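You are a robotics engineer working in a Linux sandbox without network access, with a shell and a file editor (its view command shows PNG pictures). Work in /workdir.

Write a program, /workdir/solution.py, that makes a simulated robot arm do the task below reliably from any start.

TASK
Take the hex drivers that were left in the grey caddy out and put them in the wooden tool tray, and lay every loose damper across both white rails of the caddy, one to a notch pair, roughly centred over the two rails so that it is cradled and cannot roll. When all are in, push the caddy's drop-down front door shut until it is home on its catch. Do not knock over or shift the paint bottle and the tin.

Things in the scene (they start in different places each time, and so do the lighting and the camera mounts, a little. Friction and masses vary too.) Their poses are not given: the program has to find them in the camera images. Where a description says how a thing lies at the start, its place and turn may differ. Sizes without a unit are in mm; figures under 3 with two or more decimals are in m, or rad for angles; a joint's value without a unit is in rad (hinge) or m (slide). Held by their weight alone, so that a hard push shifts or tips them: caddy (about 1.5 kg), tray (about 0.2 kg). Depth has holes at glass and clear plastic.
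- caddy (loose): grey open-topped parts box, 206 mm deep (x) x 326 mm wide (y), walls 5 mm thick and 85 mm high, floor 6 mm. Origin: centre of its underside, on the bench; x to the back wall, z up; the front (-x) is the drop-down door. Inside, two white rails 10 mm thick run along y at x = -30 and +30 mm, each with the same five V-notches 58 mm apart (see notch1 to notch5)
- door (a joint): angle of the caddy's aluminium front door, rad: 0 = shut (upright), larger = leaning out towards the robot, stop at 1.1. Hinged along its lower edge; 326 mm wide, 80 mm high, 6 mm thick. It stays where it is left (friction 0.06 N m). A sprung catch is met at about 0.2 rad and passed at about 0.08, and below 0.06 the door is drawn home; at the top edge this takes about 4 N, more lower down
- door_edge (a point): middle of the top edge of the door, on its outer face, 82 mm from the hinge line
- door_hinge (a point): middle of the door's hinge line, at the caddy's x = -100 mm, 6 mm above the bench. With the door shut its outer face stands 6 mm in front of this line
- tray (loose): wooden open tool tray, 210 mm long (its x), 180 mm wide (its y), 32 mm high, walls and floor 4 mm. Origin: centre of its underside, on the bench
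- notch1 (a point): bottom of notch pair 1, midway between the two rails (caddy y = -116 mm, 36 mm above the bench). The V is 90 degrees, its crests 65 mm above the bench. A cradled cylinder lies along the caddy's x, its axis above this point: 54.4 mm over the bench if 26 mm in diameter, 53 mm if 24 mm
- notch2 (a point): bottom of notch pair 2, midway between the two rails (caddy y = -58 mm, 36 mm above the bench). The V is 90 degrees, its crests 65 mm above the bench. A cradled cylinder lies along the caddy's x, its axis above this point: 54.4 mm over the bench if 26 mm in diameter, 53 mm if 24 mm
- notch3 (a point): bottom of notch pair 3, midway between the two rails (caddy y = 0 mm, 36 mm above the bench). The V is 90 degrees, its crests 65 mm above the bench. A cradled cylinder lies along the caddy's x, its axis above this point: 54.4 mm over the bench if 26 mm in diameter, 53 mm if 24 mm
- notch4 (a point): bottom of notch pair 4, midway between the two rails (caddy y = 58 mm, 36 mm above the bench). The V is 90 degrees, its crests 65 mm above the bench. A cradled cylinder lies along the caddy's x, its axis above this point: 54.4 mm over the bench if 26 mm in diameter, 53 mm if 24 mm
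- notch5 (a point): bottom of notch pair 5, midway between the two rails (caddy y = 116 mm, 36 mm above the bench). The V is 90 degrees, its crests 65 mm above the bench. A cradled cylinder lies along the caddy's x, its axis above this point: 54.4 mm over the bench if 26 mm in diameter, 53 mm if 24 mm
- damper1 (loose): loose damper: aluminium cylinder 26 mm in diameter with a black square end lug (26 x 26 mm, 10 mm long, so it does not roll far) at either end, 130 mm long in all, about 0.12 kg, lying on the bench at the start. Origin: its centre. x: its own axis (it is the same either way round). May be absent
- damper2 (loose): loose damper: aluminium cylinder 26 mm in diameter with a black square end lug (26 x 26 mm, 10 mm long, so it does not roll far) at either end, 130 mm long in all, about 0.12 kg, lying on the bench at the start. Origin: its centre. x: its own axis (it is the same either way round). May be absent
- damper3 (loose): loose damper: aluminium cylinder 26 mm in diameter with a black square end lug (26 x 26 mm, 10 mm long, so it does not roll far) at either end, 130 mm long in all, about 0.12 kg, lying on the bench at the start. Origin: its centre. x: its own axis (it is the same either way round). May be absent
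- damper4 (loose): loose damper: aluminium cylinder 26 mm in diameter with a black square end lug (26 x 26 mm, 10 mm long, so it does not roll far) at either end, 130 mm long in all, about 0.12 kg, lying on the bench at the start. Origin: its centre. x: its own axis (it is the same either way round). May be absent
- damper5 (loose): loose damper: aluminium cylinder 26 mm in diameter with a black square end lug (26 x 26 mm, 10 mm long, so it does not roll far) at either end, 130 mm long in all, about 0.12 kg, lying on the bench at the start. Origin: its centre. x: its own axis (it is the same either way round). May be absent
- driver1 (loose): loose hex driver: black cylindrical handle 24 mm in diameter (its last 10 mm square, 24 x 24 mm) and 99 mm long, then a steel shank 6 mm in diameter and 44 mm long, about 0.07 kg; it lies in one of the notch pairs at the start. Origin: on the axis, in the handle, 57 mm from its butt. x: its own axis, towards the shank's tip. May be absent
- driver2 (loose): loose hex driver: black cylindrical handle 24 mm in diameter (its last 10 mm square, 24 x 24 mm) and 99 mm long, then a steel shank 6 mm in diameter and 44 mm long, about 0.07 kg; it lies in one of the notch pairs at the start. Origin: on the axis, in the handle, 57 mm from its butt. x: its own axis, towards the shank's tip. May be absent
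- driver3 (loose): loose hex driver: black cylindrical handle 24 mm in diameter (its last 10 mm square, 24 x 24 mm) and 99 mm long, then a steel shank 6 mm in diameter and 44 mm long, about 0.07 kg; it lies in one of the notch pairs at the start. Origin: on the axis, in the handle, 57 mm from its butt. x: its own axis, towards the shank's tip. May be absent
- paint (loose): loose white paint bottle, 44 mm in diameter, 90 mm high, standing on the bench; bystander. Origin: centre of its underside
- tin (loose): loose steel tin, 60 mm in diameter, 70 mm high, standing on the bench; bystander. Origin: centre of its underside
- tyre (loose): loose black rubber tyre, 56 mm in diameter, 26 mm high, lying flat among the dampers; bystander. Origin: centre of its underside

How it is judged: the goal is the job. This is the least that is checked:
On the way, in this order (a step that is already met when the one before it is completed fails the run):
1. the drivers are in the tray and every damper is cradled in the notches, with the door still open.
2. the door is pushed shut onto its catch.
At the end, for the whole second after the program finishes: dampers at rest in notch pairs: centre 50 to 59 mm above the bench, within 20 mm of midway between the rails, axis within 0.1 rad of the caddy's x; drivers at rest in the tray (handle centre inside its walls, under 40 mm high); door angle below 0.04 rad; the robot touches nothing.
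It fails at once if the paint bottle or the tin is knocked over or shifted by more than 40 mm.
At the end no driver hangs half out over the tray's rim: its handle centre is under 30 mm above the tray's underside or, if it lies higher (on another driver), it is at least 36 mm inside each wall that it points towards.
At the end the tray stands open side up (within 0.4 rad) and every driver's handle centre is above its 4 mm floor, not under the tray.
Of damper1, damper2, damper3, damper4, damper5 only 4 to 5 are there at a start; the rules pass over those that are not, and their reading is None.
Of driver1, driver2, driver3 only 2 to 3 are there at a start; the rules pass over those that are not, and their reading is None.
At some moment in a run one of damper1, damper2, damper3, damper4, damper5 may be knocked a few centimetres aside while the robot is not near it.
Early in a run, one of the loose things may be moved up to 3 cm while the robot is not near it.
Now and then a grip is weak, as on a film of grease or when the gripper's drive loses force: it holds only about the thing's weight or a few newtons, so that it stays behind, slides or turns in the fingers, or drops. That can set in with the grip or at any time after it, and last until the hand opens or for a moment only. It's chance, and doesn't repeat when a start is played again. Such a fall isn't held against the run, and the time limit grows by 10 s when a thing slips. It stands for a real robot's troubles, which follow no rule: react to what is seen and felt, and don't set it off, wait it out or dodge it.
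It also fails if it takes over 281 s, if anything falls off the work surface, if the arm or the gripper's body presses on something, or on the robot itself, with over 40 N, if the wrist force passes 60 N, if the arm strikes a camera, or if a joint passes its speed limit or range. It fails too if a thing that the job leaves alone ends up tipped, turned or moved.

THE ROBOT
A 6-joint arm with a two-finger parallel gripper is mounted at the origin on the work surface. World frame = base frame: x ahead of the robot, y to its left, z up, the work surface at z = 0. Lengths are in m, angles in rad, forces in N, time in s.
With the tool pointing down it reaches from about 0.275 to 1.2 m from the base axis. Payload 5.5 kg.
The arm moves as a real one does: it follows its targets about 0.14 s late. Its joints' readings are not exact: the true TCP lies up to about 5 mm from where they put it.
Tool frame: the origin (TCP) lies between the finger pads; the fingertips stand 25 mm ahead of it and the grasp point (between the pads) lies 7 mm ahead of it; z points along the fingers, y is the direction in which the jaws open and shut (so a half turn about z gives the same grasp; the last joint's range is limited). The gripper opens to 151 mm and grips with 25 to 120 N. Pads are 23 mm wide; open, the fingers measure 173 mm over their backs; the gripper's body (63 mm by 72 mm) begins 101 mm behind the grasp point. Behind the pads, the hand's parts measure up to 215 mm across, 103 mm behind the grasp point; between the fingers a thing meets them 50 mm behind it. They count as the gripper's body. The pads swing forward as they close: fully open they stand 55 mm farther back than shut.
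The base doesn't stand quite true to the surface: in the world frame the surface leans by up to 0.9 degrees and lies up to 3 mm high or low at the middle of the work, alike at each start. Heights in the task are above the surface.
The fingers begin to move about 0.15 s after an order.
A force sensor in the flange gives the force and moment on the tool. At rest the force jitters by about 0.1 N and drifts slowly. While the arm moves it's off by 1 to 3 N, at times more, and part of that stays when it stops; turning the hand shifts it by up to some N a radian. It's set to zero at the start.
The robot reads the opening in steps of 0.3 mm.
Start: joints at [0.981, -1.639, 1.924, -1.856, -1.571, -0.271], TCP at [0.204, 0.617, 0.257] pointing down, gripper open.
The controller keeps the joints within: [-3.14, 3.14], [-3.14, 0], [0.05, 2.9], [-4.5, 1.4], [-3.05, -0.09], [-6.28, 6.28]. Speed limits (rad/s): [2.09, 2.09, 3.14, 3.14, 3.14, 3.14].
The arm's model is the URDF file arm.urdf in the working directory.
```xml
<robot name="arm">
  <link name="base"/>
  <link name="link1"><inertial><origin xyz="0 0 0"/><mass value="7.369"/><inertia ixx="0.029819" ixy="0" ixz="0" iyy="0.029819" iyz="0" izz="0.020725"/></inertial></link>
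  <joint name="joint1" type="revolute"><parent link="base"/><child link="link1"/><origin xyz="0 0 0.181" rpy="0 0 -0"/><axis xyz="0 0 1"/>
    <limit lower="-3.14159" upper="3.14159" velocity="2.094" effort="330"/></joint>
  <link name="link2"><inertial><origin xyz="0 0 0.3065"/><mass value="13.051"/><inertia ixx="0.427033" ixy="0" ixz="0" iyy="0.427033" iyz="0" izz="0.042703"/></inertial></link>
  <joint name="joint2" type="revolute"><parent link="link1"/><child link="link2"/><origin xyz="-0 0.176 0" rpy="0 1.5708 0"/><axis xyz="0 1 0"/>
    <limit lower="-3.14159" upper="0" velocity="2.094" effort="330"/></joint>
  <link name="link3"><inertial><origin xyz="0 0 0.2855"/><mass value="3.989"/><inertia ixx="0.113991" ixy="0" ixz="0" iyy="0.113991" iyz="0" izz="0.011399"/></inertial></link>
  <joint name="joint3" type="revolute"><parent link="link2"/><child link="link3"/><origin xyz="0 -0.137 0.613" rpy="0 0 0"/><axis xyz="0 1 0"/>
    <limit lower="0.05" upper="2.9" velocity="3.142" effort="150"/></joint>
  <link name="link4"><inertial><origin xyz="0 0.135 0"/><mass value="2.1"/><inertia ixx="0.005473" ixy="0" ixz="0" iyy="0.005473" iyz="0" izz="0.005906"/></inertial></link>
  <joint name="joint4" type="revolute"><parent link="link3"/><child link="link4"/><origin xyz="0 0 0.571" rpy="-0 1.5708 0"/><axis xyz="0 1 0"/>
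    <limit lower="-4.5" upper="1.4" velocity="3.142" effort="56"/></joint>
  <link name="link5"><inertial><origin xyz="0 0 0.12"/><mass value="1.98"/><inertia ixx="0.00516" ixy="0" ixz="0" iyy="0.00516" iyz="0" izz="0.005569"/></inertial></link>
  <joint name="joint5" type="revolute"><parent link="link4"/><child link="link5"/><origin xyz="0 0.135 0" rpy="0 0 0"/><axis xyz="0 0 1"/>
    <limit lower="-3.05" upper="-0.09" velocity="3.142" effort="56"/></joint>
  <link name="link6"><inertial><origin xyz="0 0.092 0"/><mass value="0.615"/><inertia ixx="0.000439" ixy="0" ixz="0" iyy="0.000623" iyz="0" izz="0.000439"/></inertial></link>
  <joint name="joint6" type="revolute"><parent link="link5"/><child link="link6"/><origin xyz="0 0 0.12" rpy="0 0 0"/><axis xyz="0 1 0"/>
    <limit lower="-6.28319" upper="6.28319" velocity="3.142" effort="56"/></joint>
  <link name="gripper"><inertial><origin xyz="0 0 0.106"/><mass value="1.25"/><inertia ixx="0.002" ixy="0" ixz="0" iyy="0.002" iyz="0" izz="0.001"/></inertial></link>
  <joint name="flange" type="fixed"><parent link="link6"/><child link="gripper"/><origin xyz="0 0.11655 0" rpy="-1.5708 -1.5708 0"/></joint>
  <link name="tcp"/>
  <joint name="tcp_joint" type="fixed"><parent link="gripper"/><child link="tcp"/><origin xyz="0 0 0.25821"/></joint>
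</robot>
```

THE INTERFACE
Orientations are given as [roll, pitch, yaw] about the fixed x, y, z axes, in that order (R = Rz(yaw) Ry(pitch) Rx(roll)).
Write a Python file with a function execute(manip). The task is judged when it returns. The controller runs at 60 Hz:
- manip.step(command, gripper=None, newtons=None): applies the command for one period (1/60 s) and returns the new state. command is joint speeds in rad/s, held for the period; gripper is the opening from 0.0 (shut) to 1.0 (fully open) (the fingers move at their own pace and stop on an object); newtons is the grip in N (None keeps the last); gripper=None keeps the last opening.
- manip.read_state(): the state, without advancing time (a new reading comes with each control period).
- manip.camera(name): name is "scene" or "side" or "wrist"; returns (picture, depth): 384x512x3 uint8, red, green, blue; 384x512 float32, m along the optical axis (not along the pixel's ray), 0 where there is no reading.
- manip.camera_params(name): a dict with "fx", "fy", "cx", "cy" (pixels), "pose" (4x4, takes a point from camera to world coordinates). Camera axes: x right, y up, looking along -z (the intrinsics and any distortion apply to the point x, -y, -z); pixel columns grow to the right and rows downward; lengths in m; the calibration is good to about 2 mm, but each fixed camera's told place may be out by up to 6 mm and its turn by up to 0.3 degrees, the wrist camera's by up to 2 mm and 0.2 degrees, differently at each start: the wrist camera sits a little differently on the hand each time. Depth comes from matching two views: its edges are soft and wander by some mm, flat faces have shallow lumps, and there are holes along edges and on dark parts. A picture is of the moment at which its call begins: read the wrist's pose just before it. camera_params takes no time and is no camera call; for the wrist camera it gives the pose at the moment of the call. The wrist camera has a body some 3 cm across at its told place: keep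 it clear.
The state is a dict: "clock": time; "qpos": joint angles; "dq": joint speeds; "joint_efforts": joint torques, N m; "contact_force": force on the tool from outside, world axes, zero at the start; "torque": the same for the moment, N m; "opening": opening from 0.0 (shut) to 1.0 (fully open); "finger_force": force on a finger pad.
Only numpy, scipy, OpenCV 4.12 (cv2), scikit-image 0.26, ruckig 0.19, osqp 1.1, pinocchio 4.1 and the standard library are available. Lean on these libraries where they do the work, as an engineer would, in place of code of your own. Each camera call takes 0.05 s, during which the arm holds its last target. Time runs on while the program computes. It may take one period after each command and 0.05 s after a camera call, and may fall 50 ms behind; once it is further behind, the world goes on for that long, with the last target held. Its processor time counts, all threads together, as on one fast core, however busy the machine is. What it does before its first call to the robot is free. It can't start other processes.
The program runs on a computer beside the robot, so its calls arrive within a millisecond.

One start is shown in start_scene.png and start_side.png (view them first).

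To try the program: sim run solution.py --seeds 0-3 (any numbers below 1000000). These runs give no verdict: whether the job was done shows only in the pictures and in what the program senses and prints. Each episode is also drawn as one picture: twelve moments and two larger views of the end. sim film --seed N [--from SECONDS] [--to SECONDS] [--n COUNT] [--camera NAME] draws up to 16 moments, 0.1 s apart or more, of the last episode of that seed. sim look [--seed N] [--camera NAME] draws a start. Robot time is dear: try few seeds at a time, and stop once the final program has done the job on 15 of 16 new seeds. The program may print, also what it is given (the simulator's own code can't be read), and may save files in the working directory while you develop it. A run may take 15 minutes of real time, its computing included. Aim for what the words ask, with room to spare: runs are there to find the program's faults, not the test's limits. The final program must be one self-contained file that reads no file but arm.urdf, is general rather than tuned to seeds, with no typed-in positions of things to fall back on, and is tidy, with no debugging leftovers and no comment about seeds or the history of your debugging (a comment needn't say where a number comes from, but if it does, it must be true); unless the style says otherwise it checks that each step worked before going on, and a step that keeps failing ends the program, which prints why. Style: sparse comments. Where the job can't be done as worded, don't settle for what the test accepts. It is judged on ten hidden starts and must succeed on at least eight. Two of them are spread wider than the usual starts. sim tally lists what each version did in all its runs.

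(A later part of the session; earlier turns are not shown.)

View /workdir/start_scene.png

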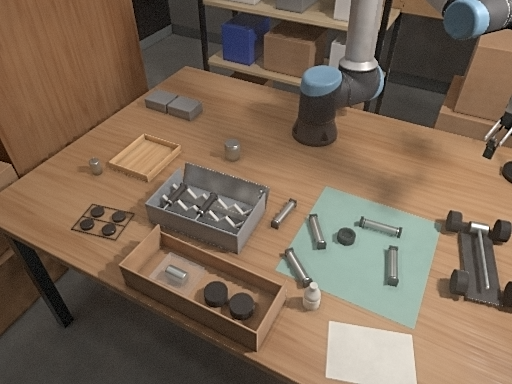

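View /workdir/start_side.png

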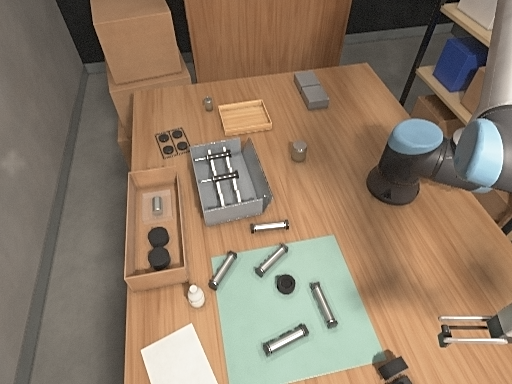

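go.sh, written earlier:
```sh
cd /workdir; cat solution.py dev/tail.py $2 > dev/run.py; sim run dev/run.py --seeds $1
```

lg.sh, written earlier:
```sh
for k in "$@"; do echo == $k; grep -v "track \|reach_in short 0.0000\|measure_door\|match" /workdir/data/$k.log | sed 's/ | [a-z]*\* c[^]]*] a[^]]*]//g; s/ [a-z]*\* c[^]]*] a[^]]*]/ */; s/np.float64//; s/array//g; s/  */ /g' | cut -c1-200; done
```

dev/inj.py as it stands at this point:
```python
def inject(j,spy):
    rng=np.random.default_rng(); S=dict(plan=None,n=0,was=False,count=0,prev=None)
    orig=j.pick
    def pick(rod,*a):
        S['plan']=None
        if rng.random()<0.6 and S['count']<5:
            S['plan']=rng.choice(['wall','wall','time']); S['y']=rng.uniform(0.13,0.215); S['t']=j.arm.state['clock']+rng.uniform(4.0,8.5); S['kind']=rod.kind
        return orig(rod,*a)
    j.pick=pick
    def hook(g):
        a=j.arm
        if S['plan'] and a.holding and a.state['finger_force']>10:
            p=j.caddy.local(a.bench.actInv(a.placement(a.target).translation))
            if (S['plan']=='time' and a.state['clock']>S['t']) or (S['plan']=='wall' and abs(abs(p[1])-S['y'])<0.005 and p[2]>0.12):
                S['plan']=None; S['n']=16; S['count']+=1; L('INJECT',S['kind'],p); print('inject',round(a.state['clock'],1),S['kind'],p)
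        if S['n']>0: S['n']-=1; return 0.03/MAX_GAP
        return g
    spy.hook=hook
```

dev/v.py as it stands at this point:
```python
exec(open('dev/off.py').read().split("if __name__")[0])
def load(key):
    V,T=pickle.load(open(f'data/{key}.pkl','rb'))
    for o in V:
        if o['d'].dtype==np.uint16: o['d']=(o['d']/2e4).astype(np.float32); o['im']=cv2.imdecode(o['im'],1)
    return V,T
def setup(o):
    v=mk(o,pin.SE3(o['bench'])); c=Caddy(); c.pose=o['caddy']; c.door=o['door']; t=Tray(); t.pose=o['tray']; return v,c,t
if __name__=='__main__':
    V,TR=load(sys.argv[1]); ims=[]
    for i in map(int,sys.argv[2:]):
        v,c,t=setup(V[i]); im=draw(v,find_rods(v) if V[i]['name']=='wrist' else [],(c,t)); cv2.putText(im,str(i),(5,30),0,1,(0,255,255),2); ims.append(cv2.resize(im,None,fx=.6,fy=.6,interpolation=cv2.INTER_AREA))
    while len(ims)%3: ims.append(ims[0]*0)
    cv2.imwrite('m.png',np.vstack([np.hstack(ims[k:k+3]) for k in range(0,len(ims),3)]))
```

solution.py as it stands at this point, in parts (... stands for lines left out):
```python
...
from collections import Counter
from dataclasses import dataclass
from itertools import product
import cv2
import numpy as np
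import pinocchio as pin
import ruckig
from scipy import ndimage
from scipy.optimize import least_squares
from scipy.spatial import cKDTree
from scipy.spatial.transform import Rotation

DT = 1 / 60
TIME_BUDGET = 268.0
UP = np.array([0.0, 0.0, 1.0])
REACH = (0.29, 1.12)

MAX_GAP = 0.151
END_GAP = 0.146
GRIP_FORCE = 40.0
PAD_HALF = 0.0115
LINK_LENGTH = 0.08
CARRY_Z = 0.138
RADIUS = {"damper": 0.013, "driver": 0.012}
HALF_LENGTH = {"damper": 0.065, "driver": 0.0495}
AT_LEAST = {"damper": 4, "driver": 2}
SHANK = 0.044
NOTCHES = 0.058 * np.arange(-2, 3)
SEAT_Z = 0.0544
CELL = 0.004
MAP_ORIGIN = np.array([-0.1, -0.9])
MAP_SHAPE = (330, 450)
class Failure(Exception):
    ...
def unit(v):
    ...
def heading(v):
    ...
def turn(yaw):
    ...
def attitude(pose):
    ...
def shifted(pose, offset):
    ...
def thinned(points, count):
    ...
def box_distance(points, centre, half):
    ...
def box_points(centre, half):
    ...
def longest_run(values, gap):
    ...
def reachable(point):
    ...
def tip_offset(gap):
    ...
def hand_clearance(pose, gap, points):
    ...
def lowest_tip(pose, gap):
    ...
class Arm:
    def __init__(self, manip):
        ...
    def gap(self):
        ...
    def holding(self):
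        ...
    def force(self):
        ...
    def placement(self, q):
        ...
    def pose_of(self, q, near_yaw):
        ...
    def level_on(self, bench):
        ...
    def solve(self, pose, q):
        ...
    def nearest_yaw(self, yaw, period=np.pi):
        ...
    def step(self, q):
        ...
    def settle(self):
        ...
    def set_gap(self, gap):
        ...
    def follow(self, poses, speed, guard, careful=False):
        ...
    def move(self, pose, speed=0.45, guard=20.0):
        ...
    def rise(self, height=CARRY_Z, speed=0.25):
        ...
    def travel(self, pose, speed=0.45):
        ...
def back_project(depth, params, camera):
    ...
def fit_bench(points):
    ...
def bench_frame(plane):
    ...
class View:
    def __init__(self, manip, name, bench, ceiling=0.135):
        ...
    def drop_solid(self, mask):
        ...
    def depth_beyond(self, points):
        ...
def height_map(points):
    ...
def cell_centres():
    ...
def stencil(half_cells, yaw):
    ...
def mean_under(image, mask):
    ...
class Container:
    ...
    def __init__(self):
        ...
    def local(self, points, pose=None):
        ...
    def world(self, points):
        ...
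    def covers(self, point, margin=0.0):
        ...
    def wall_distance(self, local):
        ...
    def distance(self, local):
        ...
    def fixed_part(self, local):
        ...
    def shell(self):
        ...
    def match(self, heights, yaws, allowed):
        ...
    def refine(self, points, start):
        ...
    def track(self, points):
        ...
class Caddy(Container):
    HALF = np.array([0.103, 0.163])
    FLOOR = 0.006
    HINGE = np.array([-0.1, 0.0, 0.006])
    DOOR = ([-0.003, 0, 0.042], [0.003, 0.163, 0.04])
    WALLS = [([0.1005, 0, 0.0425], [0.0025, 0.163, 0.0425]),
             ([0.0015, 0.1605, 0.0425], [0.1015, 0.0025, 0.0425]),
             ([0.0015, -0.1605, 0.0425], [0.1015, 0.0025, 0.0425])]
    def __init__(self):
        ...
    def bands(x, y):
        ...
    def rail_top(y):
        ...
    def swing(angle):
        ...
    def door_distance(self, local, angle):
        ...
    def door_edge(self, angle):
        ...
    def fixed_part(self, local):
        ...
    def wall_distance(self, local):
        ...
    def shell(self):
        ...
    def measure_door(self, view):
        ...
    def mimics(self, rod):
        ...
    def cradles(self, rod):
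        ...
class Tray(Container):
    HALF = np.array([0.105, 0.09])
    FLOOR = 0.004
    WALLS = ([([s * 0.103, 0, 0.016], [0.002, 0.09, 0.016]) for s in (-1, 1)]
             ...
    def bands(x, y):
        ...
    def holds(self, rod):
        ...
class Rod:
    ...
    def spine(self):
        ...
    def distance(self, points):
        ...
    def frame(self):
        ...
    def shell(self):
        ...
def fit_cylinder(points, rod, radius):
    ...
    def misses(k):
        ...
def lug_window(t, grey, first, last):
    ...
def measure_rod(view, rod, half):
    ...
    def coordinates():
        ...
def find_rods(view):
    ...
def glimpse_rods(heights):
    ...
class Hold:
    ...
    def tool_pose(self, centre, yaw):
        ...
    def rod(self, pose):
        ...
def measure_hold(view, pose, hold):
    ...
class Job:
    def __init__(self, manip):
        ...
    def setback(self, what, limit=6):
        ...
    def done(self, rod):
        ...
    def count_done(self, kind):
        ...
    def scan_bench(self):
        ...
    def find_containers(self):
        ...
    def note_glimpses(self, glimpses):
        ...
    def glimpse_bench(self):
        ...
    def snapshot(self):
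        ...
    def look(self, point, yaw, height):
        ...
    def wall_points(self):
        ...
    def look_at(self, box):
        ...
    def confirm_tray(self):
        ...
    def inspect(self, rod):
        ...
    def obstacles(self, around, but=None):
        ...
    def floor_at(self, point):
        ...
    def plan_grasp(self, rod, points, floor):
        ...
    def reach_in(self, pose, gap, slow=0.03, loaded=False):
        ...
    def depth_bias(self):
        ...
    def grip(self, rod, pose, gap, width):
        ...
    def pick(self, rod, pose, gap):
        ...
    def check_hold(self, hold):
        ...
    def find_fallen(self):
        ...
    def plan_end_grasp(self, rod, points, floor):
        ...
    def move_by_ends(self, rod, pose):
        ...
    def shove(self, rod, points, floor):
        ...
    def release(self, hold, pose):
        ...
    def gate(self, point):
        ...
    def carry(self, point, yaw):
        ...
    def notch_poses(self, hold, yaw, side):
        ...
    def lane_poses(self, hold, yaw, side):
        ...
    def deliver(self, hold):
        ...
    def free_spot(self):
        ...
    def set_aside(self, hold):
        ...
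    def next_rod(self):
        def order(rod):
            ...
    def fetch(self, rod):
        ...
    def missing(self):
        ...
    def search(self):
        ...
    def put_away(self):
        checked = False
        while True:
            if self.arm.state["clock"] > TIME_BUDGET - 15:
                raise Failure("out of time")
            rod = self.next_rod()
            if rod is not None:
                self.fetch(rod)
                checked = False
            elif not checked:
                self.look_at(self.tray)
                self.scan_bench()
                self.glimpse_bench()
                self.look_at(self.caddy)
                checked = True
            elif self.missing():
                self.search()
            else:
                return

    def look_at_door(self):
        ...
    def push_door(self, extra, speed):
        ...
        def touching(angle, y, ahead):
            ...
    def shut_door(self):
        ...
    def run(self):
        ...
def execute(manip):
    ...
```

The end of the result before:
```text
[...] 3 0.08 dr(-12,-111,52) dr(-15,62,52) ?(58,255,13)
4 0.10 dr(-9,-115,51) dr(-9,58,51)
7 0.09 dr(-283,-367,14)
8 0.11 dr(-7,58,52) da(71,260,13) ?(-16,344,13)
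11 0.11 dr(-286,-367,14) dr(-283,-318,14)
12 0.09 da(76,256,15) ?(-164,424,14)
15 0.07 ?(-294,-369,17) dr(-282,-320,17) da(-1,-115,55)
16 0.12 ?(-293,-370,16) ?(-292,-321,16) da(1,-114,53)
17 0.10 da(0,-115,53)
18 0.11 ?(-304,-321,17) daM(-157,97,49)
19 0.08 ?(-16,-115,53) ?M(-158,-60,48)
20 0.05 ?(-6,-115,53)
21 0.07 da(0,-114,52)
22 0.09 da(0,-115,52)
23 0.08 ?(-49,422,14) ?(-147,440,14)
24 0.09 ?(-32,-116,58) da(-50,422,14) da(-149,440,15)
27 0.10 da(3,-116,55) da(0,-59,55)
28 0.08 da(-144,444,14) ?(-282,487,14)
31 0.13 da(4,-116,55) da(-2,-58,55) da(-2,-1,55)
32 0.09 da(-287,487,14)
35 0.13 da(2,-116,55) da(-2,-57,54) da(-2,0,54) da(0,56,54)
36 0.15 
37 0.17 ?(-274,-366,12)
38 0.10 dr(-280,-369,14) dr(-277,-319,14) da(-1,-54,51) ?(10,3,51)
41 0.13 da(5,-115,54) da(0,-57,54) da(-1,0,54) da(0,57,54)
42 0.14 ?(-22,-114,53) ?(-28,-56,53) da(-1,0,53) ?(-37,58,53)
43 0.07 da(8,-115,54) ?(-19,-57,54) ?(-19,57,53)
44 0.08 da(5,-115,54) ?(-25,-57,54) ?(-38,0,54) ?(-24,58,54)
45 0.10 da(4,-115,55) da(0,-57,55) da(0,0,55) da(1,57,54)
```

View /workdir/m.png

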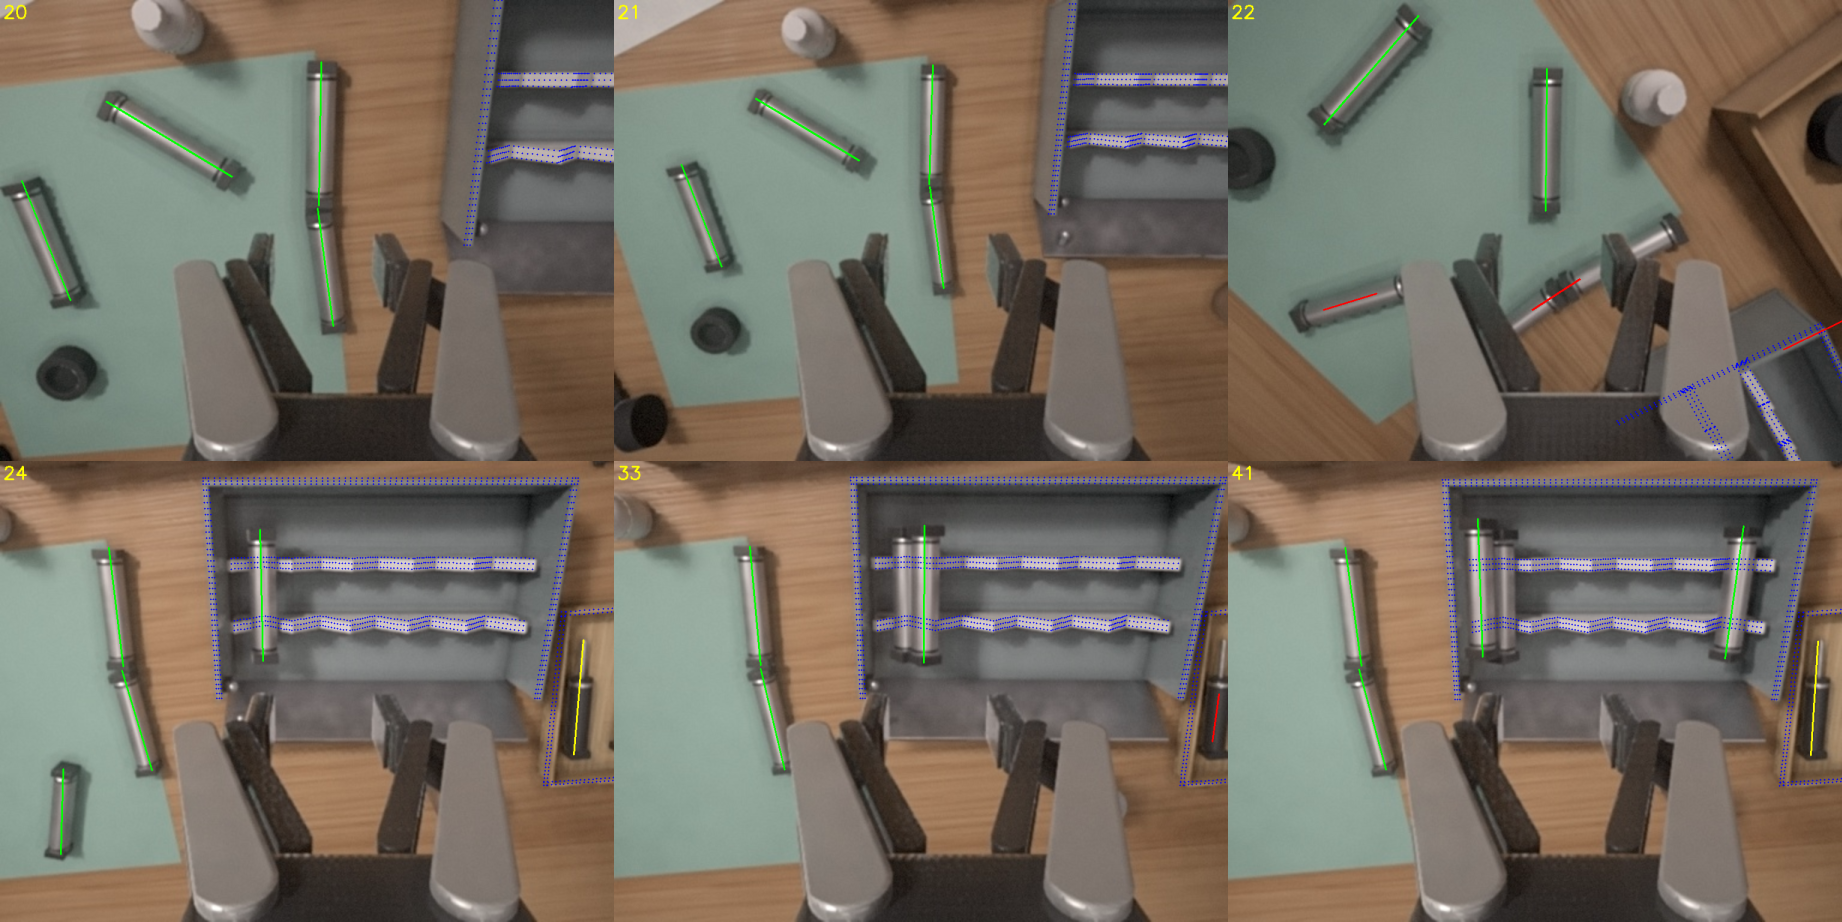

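```bash
cd /workdir; cat > dev/stage.py <<'E'
def inject(j,spy):
    def lay(rod,centre,yaw,push):
        rod=j.inspect(rod); rod.tries=2
        hold=j.pick(rod,*j.plan_grasp(rod,j.obstacles(rod.centre,rod),j.floor_at(rod.centre)))
        yaw=j.arm.nearest_yaw(yaw); c=np.r_[(centre-0.03*push)[:2],0]
        j.carry(c,yaw); j.snapshot(); fl=j.floor_at(c); c[2]=fl+0.017
        j.release(hold,hold.tool_pose(c,yaw))
        p=np.r_[(centre-0.07*push)[:2],fl+0.032,yaw,0,0]
        j.reach_in(p,0.0); j.arm.move(shifted(p,0.046*push),0.025,8); j.arm.move(shifted(j.arm.pose,-0.005*push)); j.arm.rise(); j.arm.gap_order=0.05
        j.look(centre,yaw,0.3)
    def run():
        j.find_containers(); j.glimpse_bench(); j.arm.gap_order=0.05; j.confirm_tray(); j.look_at(j.caddy)
        j.look(j.caddy.world([-0.1,0.45,0]),j.caddy.pose[3],0.45)
        Y=turn(j.caddy.pose[3])[:,1]
        D=sorted([r for r in j.rods if r.kind=='damper'],key=lambda r:np.linalg.norm(r.centre-j.caddy.world([0,0.17,0])))
        lay(D[0],j.caddy.world([0,0.177,0]),j.caddy.pose[3],-Y)
        D=sorted([r for r in j.rods if r.kind=='damper'],key=lambda r:-r.centre[1])
        a=j.inspect(D[0]); n=a.frame()[:,1]; n=n*np.sign(n[1])
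        b=min([r for r in j.rods if r.kind=='damper' and r is not a and j.caddy.local(r.centre)[1]>0.22],key=lambda r:np.linalg.norm(r.centre-a.centre))
        lay(b,a.centre+0.026*n,heading(a.axis),-n)
        d=[r for r in j.rods if r.kind=='driver'][0]; TY=turn(j.tray.pose[3])[:,1]; TY=TY*np.sign(TY[1])
        lay(d,j.tray.pose[:3]-0.103*TY,j.tray.pose[3],TY)
        print('staged',j.arm.state['clock']); globals()['TIME_BUDGET']=290
        j.put_away(); print('all away',j.count_done('damper'),j.count_done('driver'))
    j.run=run
E
sed -i "s/S\['n'\]=16/S['n']=14/; s/return 0.03\/MAX_GAP/return 0.029\/MAX_GAP/; s/\['wall','wall','time'\]/['wall','time','time','time']/; s/uniform(4.0,8.5)/uniform(4.8,11.5)/" dev/inj.py
sh dev/go.sh 24 dev/stage.py; sh dev/go.sh 17-18 dev/inj.py
```

```text
seed 24: ran (43.86 s, 2.91 s of it while the program computed)
  peaks (forces smoothed over 0.04 s; joint_speed as a share of its limit): {'wrist_N': 9.94, 'joint_speed': 0.62}
  printed:
    41 s: a damper slipped out of the fingers
    Traceback (most recent call last):
      File "/workdir/dev/run.py", line 1268, in execute
        try: j.run()
             ~~~~~^^
      File "/workdir/dev/run.py", line 1294, in run
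        lay(b,a.centre+0.026*n,heading(a.axis),-n)
        ~~~^^^^^^^^^^^^^^^^^^^^^^^^^^^^^^^^^^^^^^^
      File "/workdir/dev/run.py", line 1281, in lay
        j.release(hold,hold.tool_pose(c,yaw))
                       ^^^^^^^^^^^^^^
    AttributeError: 'NoneType' object has no attribute 'tool_pose'
    
    key 8499 maxF 28.0
seed 24 drawn, picture: /workdir/pics/film_10_24.png
1 run
seed 17: ran (170.03 s, 9.35 s of it while the program computed)
  peaks (forces smoothed over 0.04 s; joint_speed as a share of its limit): {'wrist_N': 27.36, 'joint_speed': 0.64}
  printed:
    inject 20.1 driver [-0.2186 -0.3686  0.0433]
    inject 32.0 driver [-0.0247 -0.2261  0.1366]
    33 s: a driver slipped out of the fingers
    inject 44.7 driver [-0.2214 -0.3155  0.1366]
    46 s: a driver slipped out of the fingers
    inject 56.9 driver [-0.0001 -0.2     0.1363]
    58 s: a driver slipped out of the fingers
    99 s: a damper slipped out of the fingers
    Done: 3 drivers in the tray, 4 dampers cradled, door at -0.02 rad.
    key 8408 maxF 40.1
seed 18: ran (175.91 s, 12.16 s of it while the program computed)
  peaks (forces smoothed over 0.04 s; joint_speed as a share of its limit): {'wrist_N': 43.3, 'joint_speed': 0.61}
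  printed:
    inject 18.7 driver [-0.0008 -0.3971  0.0586]
    21 s: a driver could not be put in as it was held
    21 s: a driver slipped out of the fingers
    inject 31.4 driver [ 0.0001 -0.2345  0.1364]
    32 s: a driver slipped out of the fingers
    inject 48.7 driver [-0.0114 -0.3426  0.0577]
    51 s: a driver slipped out of the fingers
    56 s: no room for the fingers across a driver
    inject 79.0 damper [ 0.0002 -0.116   0.0746]
    84 s: no room for the fingers across a driver
    inject 104.1 damper [-0.0005  0.13    0.1363]
    105 s: a damper slipped out of the fingers
    Done: 3 drivers in the tray, 4 dampers cradled, door at -0.00 rad.
    key 8358 maxF 68.6
seed 17 drawn, picture: /workdir/pics/film_12_17.png
seed 18 drawn, picture: /workdir/pics/film_12_18.png
2 run
```

```bash
cd /workdir; sh dev/lg.sh 8358 | head -75; grep "Caddy\|Tray" data/8358.log | cut -c1-70 | tail -32; python - <<'E'
import pickle,numpy as np
from scipy import ndimage
np.set_printoptions(precision=1,suppress=True,linewidth=220)
for k in ('8358','8408'):
  V,T=pickle.load(open(f'data/{k}.pkl','rb'))
  F=np.linalg.norm(T[:,1:4],axis=1); pk=np.flatnonzero((F>33)&(F==ndimage.maximum_filter1d(F,60)))
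  for i in pk: print(round(T[i,0],1),'gap',round(T[i,4]*151),T[i-4:i+14,3])
for k,a,b in(('8408',96.5,99),('8499',39.3,41)):
  V,T=pickle.load(open(f'data/{k}.pkl','rb'));m=(T[:,0]>a)&(T[:,0]<b);print((T[m][::4,3:6]*[1,151,1]).T)
E
python dev/v.py 8358 $(grep -A3 "slipped\|no room" data/8358.log | grep -o "look v[0-9]*" | cut -c7- | head -9)
```

View /workdir/m.png

```text
== 8358
[0.0] glimpse_bench [([0.418, 0.486]), ([0.602, 0.354]), ([0.35 , 0.222]), ([0.362, 0.362])]
[5.0] look v2 driver c[ -5 -114 53] a[ 1. 0.03 -0. ] known 6
[7.3] look v3 damper c[-38 277 12] a[ 0.98 -0.18 -0.01] | damper c[-275 245 13] a[-0.13 0.99 -0.01] | driver c[-9 55 53] a[ 1. 0.06 -0.01] | driver c[-17 -2 54] a[ 1. 0.02 -0.01] | driver c[ -3 -119 5
[8.7] look v4 damper c[-245 131 13] a[ 0.91 0.41 -0.02] | driver c[ -3 -114 53] a[1. 0. 0.01] | driver c[-14 2 52] a[ 1. -0.01 -0.01] | driver c[-3 61 52] a[ 1. 0.01 -0.01] known 7
[8.7] inspect driver c[ -2 -117 54] a[ 1. -0.02 -0. ] -> driver c[ -3 -114 53] a[1. 0. 0.01]
[8.7] plan_grasp [ 0.0069 -0.0006 0.0111 -0.0853 -0.007 0. ] gap 0.033 room 0.0070 floor 0.0070
[14.1] measure_hold v5 (([-0.0052, 0. , 0.0101]), (-0.02)) was [-0.007 -0. 0.0111] gap 0.0232
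[16.4] measure_hold v6 (([-0.0058, 0. , 0.0089]), (0.02)) was [-0.0052 0. 0.0101] gap 0.0232
[18.7] INJECT driver [-0.0008 -0.3971 0.0586]
[19.9] follow GUARD 5.0 at [ 0.5497 -0.3246 0.0548 0.0241 -0.02 -0. ]
[19.9] reach_in short 0.0209 F [ 3.2792 -0.5114 2.8148]
[20.6] setback a driver could not be put in as it was held
[20.6] setback a driver slipped out of the fingers
[21.9] look v7 * known 7
[22.7] look v8 * known 7
[22.7] set_aside done
[24.7] look v9 damper c[-43 242 12] a[ 0.96 -0.29 -0. ] | damper c[-266 254 12] a[-0.09 1. -0.01] | driver c[-3 57 52] a[ 1. 0.01 -0.01] | driver c[-12 -2 53] a[ 1. 0.02 -0. ] known 7
[24.7] inspect driver c[-14 -1 53] a[ 1. -0. -0.01] -> driver c[-12 -2 53] a[ 1. 0.02 -0. ]
[24.7] plan_grasp [ 0.007 -0.0006 0.0111 -0.0811 0.0001 0. ] gap 0.046 room 0.0077 floor 0.0076
[29.9] measure_hold v10 (([-0.0062, 0. , 0.0099]), (0.02)) was [-0.007 -0. 0.0121] gap 0.0217
[31.4] INJECT driver [ 0.0001 -0.2345 0.1364]
[32.3] setback a driver slipped out of the fingers
[33.6] look v11 * | driver c[ -8 -284 12] a[ 1. 0.07 -0.02] known 7
[34.7] look v12 driver c[ -6 -283 12] a[ 1. 0.05 -0.02] known 7
[36.1] look v13 * | driver c[ -6 -283 13] a[ 1. 0.08 -0. ] known 7
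[36.1] inspect driver c[ -6 -283 12] a[ 1. 0.05 -0.02] -> driver c[ -6 -283 13] a[ 1. 0.08 -0. ]
[38.0] look v14 damper c[-41 243 11] a[ 0.95 -0.31 -0.01] | damper c[-224 393 11] a[ 0.98 -0.17 -0.01] | driver c[-3 57 52] a[1. 0.01 0. ] known 7
[38.0] inspect driver c[-3 58 52] a[ 1. -0. -0.01] -> driver c[-3 57 52] a[1. 0.01 0. ]
[38.0] plan_grasp [ 0.007 -0.0006 0.0111 -0.0831 -0.0016 0. ] gap 0.046 room 0.0115 floor 0.0083
[43.3] measure_hold v15 (([-0.0063, 0. , 0.0099]), (0.02)) was [-0.007 -0. 0.0127] gap 0.0217
[46.1] measure_hold v16 (([-0.0061, 0. , 0.0099]), (0.02)) was [-0.0063 0. 0.0099] gap 0.0217
[48.7] INJECT driver [-0.0114 -0.3426 0.0577]
[49.9] follow GUARD 5.0 at [ 0.5489 -0.2731 0.0556 0.0177 -0.02 -0. ]
[49.9] reach_in short 0.0205 F [-1.6675 5.5761 34.5077]
[50.9] follow GUARD 30.0 at [ 0.5489 -0.2731 0.0556 0.0177 -0.02 -0. ]
[50.9] setback a driver slipped out of the fingers
[51.4] follow GUARD 30.0 at [ 0.5489 -0.2731 0.0556 0.0177 -0.02 -0. ]
[52.8] look v17 driver c[ -7 -283 11] a[ 1. 0.07 -0.02] known 8
[53.8] look v18 * | driver c[ -9 -282 11] a[ 1. 0.07 -0.01] known 8
[54.5] look v19 * | driver c[ -8 -282 11] a[ 1. 0.07 -0.01] known 8
[55.9] look v20 * | driver c[ -8 -283 12] a[ 1. 0.09 -0.01] known 8
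[55.9] inspect driver c[ -8 -282 11] a[ 1. 0.07 -0.01] -> driver c[ -8 -283 12] a[ 1. 0.09 -0.01]
[55.9] setback no room for the fingers across a driver
[64.3] shove done
[66.1] look v21 * known 8
[66.1] inspect driver c[ -8 -283 12] a[ 1. 0.09 -0.01] -> None
[68.2] look v22 damper c[-37 242 13] a[ 0.95 -0.31 0. ] known 8
[68.2] inspect damper c[-43 245 11] a[ 0.95 -0.31 -0.01] -> damper c[-37 242 13] a[ 0.95 -0.31 0. ]
[68.2] plan_grasp [-0. 0. 0.0139 -3.5468 0.0025 0. ] gap 0.048 room 0.0124 floor 0.0019
[73.8] measure_hold v23 (([0.0002, 0. , 0.016 ]), (0.0)) was [ 0. -0. 0.0161] gap 0.0232
[76.4] measure_hold v24 (([0.0002, 0. , 0.016 ]), (0.0)) was [0.0002 0. 0.016 ] gap 0.0232
[79.0] INJECT damper [ 0.0002 -0.116 0.0746]
[81.6] look v25 * | driver c[ 55 -282 13] a[ 1. 0.07 -0.01] known 10
[83.4] look v26 driver c[ 54 -277 13] a[ 0.99 0.1 -0.01] known 8
[83.4] inspect driver c[ 55 -280 14] a[ 1. 0.07 -0.01] -> driver c[ 54 -277 13] a[ 0.99 0.1 -0.01]
[84.4] look v27 driver c[ 53 -277 13] a[ 1. 0.1 -0.01] known 8
[84.4] inspect driver c[ 54 -277 13] a[ 0.99 0.1 -0.01] -> driver c[ 53 -277 13] a[ 1. 0.1 -0.01]
[84.4] setback no room for the fingers across a driver
[92.6] shove done
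[94.4] look v28 known 8
[94.4] inspect driver c[ 53 -277 13] a[ 1. 0.1 -0.01] -> None
[96.6] look v29 damper c[-221 394 10] a[ 0.99 -0.16 0.01] | damper c[-263 255 12] a[-0.07 1. -0.01] | damper c[-244 129 13] a[ 0.91 0.41 -0.01] known 9
[96.6] inspect damper c[-250 131 13] a[ 0.91 0.41 -0.02] -> damper c[-244 129 13] a[ 0.91 0.41 -0.01]
[96.6] plan_grasp [ 0.0001 0. 0.0139 -2.8102 -0.0085 0. ] gap 0.048 room 0.0253 floor 0.0019
[102.3] measure_hold v30 (([-0.0014, 0. , 0.016 ]), (-0.02)) was [-0. 0. 0.0155] gap 0.0232
[104.1] INJECT damper [-0.0005 0.13 0.1363]
[105.0] setback a damper slipped out of the fingers
[106.3] look v31 * | driver c[ 118 -273 13] a[ 0.99 0.1 -0.02] known 9
[107.2] look v32 * | driver c[ 119 -272 13] a[ 1. 0.09 -0.03] known 10
[109.0] look v33 driver c[ 116 -270 13] a[ 1. 0.09 -0.02] known 9
[109.0] inspect driver c[ 120 -272 13] a[ 1. 0.09 -0.03] -> driver c[ 116 -270 13] a[ 1. 0.09 -0.02]
[109.0] plan_grasp [ 0.0074 -0. 0.0159 -3.1464 -0.0228 0. ] gap 0.046 room 0.0064 floor 0.0038
[114.9] measure_hold v34 (([0.0072, 0. , 0.016 ]), (0.0)) was [0.007 0. 0.0171] gap 0.0210
[116.4] measure_hold v35 (([0.0069, 0. , 0.016 ]), (0.0)) was [0.0072 0. 0.016 ] gap 0.0210
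[0.0] match Tray (np.float32(2.5172782), array([ 0.566 , -0.33  ,  0. 
[5.0] match Tray (np.float32(2.6634617), array([ 0.562 , -0.326 ,  0. 
[5.0] track Tray [ 0.564  -0.3249  0.0021  0.0202]
[7.3] track Caddy [ 0.5897  0.0681  0.0013 -0.0889]
[8.7] track Caddy [ 0.5896  0.0704  0.001  -0.0989]
[16.4] track Tray [ 0.5665 -0.3242  0.0039  0.0241]
[22.7] track Tray [ 0.565  -0.3255  0.0026  0.0203]
[24.7] track Caddy [ 0.5896  0.0687  0.0016 -0.0912]
[34.7] track Tray [ 0.5652 -0.3256  0.0026  0.0238]
[36.1] track Tray [ 0.566  -0.3271  0.0033  0.0221]
[38.0] track Caddy [ 0.5915  0.0671  0.0023 -0.0917]
[46.1] track Tray [ 0.5663 -0.3248  0.0041  0.0177]
[53.8] track Tray [ 0.5646 -0.3229  0.0027  0.0202]
[54.5] track Tray [ 0.5649 -0.3231  0.0026  0.0149]
[55.9] track Tray [ 0.5657 -0.3246  0.0034  0.0182]
[76.4] track Caddy [ 0.5937  0.0689  0.0026 -0.0954]
[81.6] track Caddy [ 0.5936  0.067   0.0017 -0.0932]
[83.4] track Tray [ 0.5695 -0.3247  0.0045  0.0161]
[84.4] track Tray [ 0.5696 -0.3249  0.0044  0.0155]
[107.2] track Caddy [ 0.594   0.0669  0.0018 -0.0956]
[109.0] track Tray [ 0.5694 -0.3253  0.0049  0.0188]
[116.4] track Tray [ 0.57   -0.322   0.0049  0.0186]
[122.0] track Tray [ 0.5691 -0.3236  0.0033  0.0199]
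[133.8] track Caddy [ 0.5905  0.0689  0.0023 -0.0939]
[139.1] track Caddy [ 0.59    0.0673  0.001  -0.0886]
[149.7] track Caddy [ 0.5902  0.0683  0.0024 -0.0951]
[155.0] track Caddy [ 0.5897  0.0672  0.0009 -0.0911]
[160.5] track Tray [ 0.569  -0.3236  0.0034  0.0184]
[163.3] track Caddy [ 0.5932  0.067   0.0018 -0.0917]
[164.6] track Caddy [ 0.5937  0.0669  0.0017 -0.0942]
[173.0] track Caddy [ 0.5955  0.0672  0.0017 -0.0932]
[174.3] track Caddy [ 0.5952  0.0672  0.0017 -0.0919]
19.4 gap 11 [ 1.9  1.9  1.7  1.2 61.  56.3 37.7 30.8 28.7 28.2 28.1 23.7 13.7  4.9  1.5  0.9  3.1  4.1]
49.4 gap 2 [29.1 34.  37.7 37.8 40.7 39.2 36.8 35.  35.1 34.9 34.7 34.7 34.8 34.3 34.7 34.6 34.9 34.8]
50.9 gap 0 [41.4 41.5 41.1 41.4 41.7 41.6 41.1 41.2 40.2 38.6 36.1 23.  24.2 19.4 11.6  4.5  2.   2.6]
100.9 gap 24 [ 0.2  0.   0.9  1.8 32.7 10.1  8.1  8.5  8.9  8.8  8.6  8.8  8.5  8.9  8.8  8.6  8.5  7.1]
20.5 gap 21 [ 0.4  0.3  0.8 29.3 39.6 36.7 26.1 14.6  5.8  1.7  0.2  0.1 -0.2 -0.3 -0.2 -0.  -0.2 -0.2]
80.5 gap 24 [ 0.8  0.7  0.9  3.7 36.6 12.9  9.5 10.8 10.9 11.  10.7 10.9 10.5 10.4 10.6 11.  10.2  9.7]
96.5 gap 24 [ 0.4  0.3  0.3  4.5 35.1 11.2  8.9 10.2 10.   9.8  9.8 10.2  9.9  9.8 10.  10.2  9.9  9.6]
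106.2 gap 24 [ 0.8  0.5  0.7  5.3 36.  10.7  8.7  9.5  9.6  9.7 10.1  9.6  9.9  9.6  9.6  9.6  9.6  9.3]
138.0 gap 24 [ 0.1  0.2  0.4  4.9 33.2 10.   8.4  9.1  9.2  9.2  9.1  9.1  9.3  9.2  9.2  9.2  8.9  7.9]
[[10.2 10.2 10.2  6.8 -1.  -2.3 -1.6 -1.9 -1.7 -1.6  0.1 -0.2  0.8 -0.   0.2 -0.9 -0.9 -1.1 -1.2 -1.4 -1.1 -1.  -0.5  0.  -0.1  0.2  0.5 -0.5 -0.1  0.4  0.6  0.6  0.   1.5 -0.2  0.3 -0.3]
 [23.2 23.2 23.2 23.2 23.2 23.2 23.2 23.2 23.2 23.2 23.2 23.2 23.2 23.2 23.2 23.2 23.2 23.2 23.2 23.2 23.2 23.2 25.1 25.4 16.4  1.2  0.   0.   0.   0.   0.   0.   0.   0.   0.   0.   0. ]
 [39.5 39.5 39.5 39.6 40.2 40.2 40.2 40.2 40.2 40.2 40.2 40.2 40.2 40.2 40.2 40.2 40.2 40.2 40.2 40.2 40.2 40.2 12.2  6.9  0.   0.   0.   0.   0.   0.   0.   0.   0.   0.   0.   0.   0. ]]
[[ 0.6  0.2  0.9 -0.1  0.1  0.3  0.1  0.5  0.7  0.4  1.1  4.9  5.2  5.3  2.1 -2.7 -3.6 -3.5 -3.7 -3.4 -2.1  0.5  0.2  1.1  1.4  0.7]
 [48.  48.  48.  48.  48.  48.  48.  48.  46.4 36.2 25.7 23.2 23.2 23.2 23.2 23.2 23.2 23.2 23.2 25.1 25.1 11.4  0.3  0.   0.   0. ]
 [ 0.   0.   0.   0.   0.   0.   0.   0.   0.   0.   2.4 40.7 40.8 40.8 40.5 40.1 40.1 40.2 40.2 11.5  7.9  0.   0.   0.   0.   0. ]]
```

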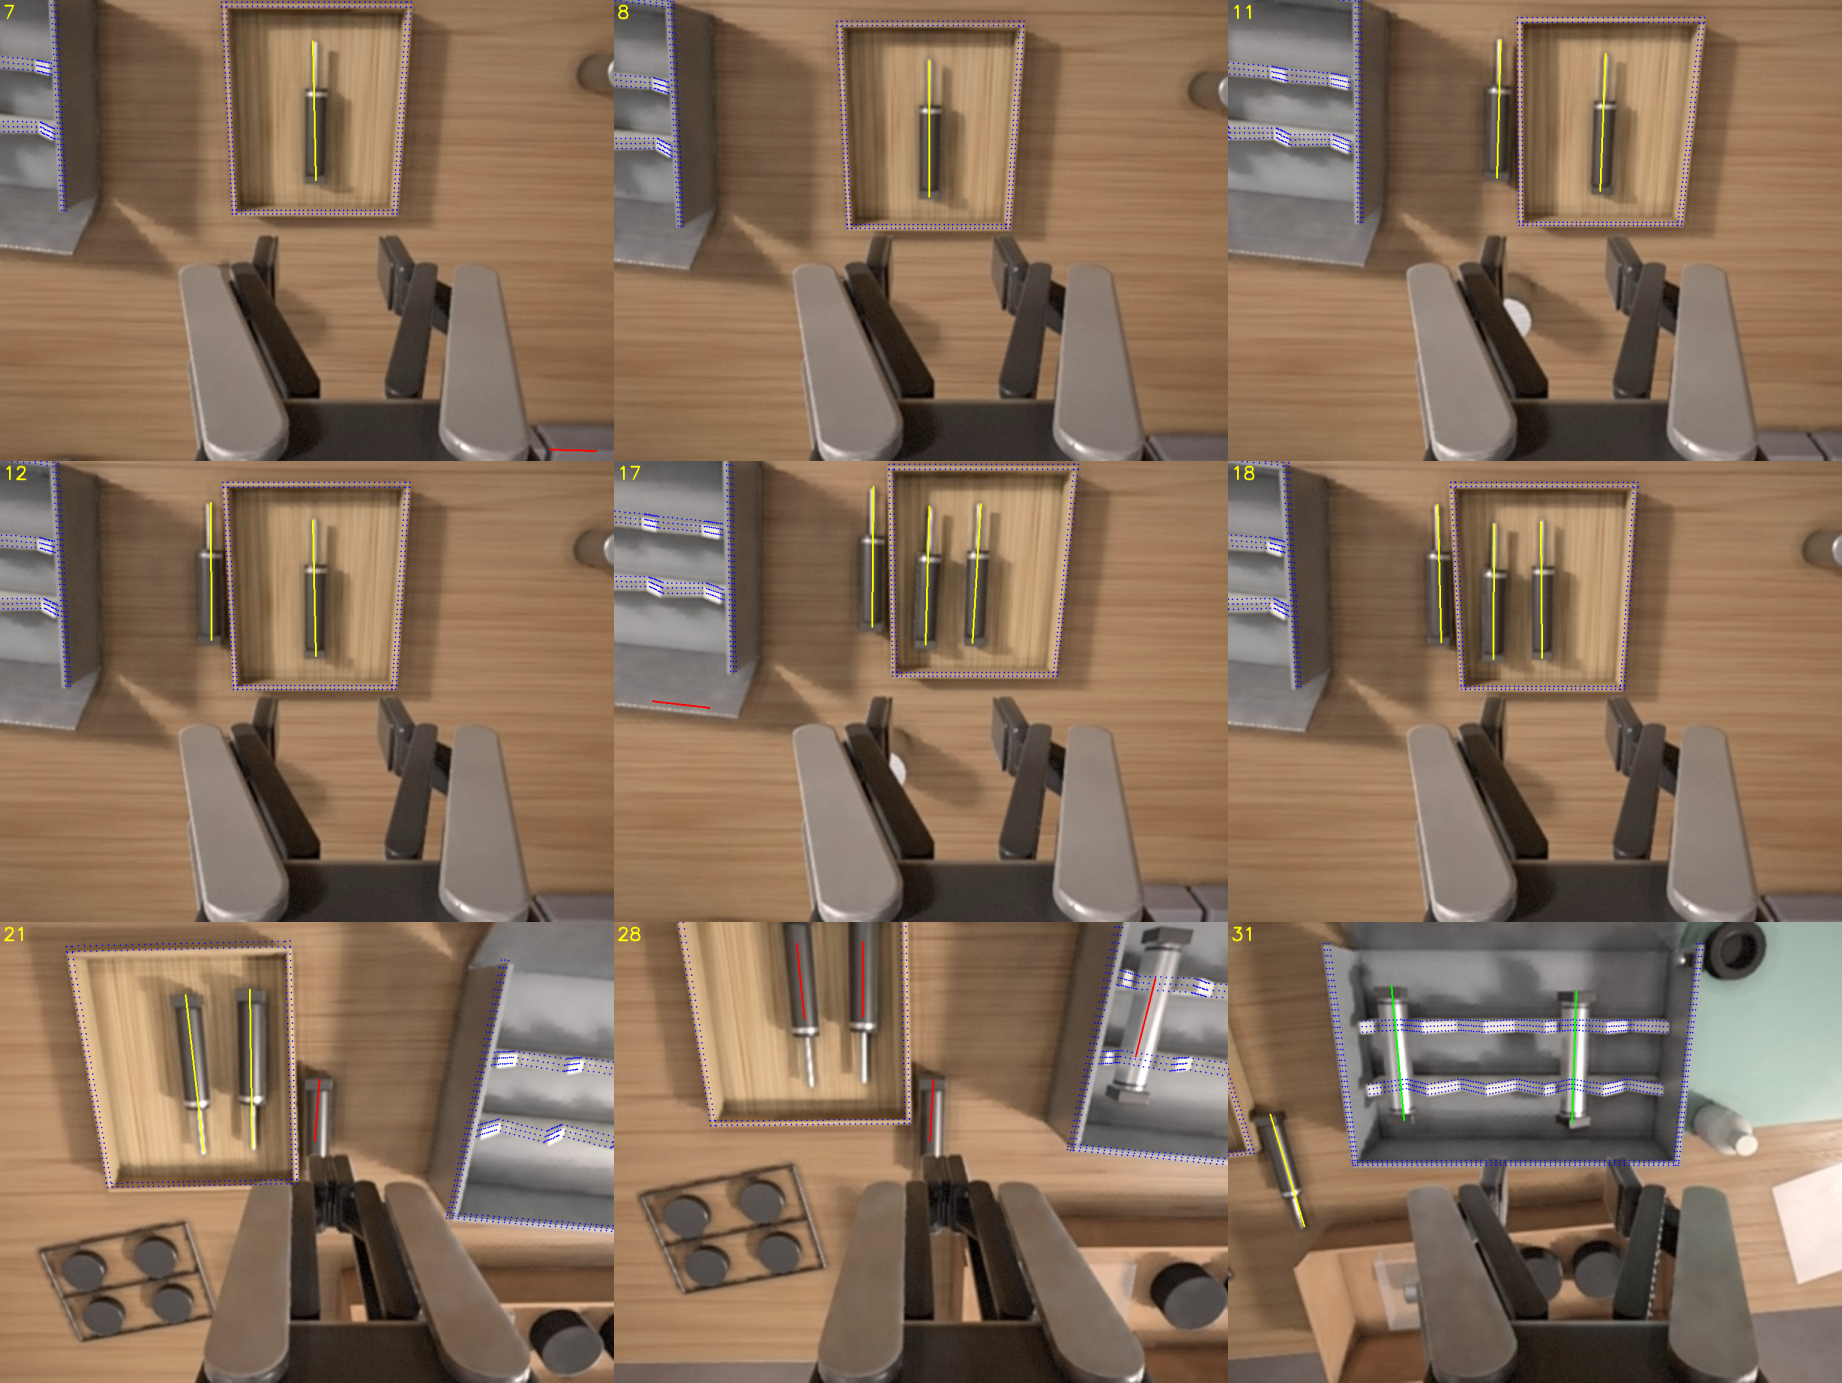

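```bash
cd /workdir; cat > dev/t6.py <<'E'
exec(open('dev/v.py').read().split("if __name__=='__main__':\n    V")[0])
V,T=load('8358'); o=V[6]; print(o['pose'])
j=Job(Fake(dict(scene=o))); j.view=View(Fake(dict(wrist=o)),'wrist',pin.SE3(o['bench']),0.102); _,j.caddy,j.tray=setup(o)
h=Hold('driver',np.array([-0.0058,0,0.0089]),0.02,1)
j.view.drop_solid(h.rod(o['pose']).distance(j.view.solid)<0.025); j.tray.track(j.wall_points())
P=j.obstacles(j.tray.pose); L=j.tray.local(P); m=(abs(L[:,0])<0.1)&(abs(L[:,1])<0.083); print((L[m]*1000).round())
for p in list(j.lane_poses(h,0.024,1))[:3]: print(j.tray.local(p[:3]))
E
python dev/t6.py
```

```text
[ 0.5484 -0.3772  0.138   0.0202  0.      0.    ]
[[-74.  30.  11.]
 [-74.  29.  15.]
 [-71.  29.  12.]
 [-64.  18.  11.]
 [-64.  19.  11.]
 [-53. -70.  95.]
 [ -2. -40.  11.]
 [ 27. -51.  11.]
 [ 51. -66.  10.]]
[-0.0164  0.      0.03  ]
[-0.0164 -0.004   0.03  ]
[-0.0164  0.004   0.03  ]
```

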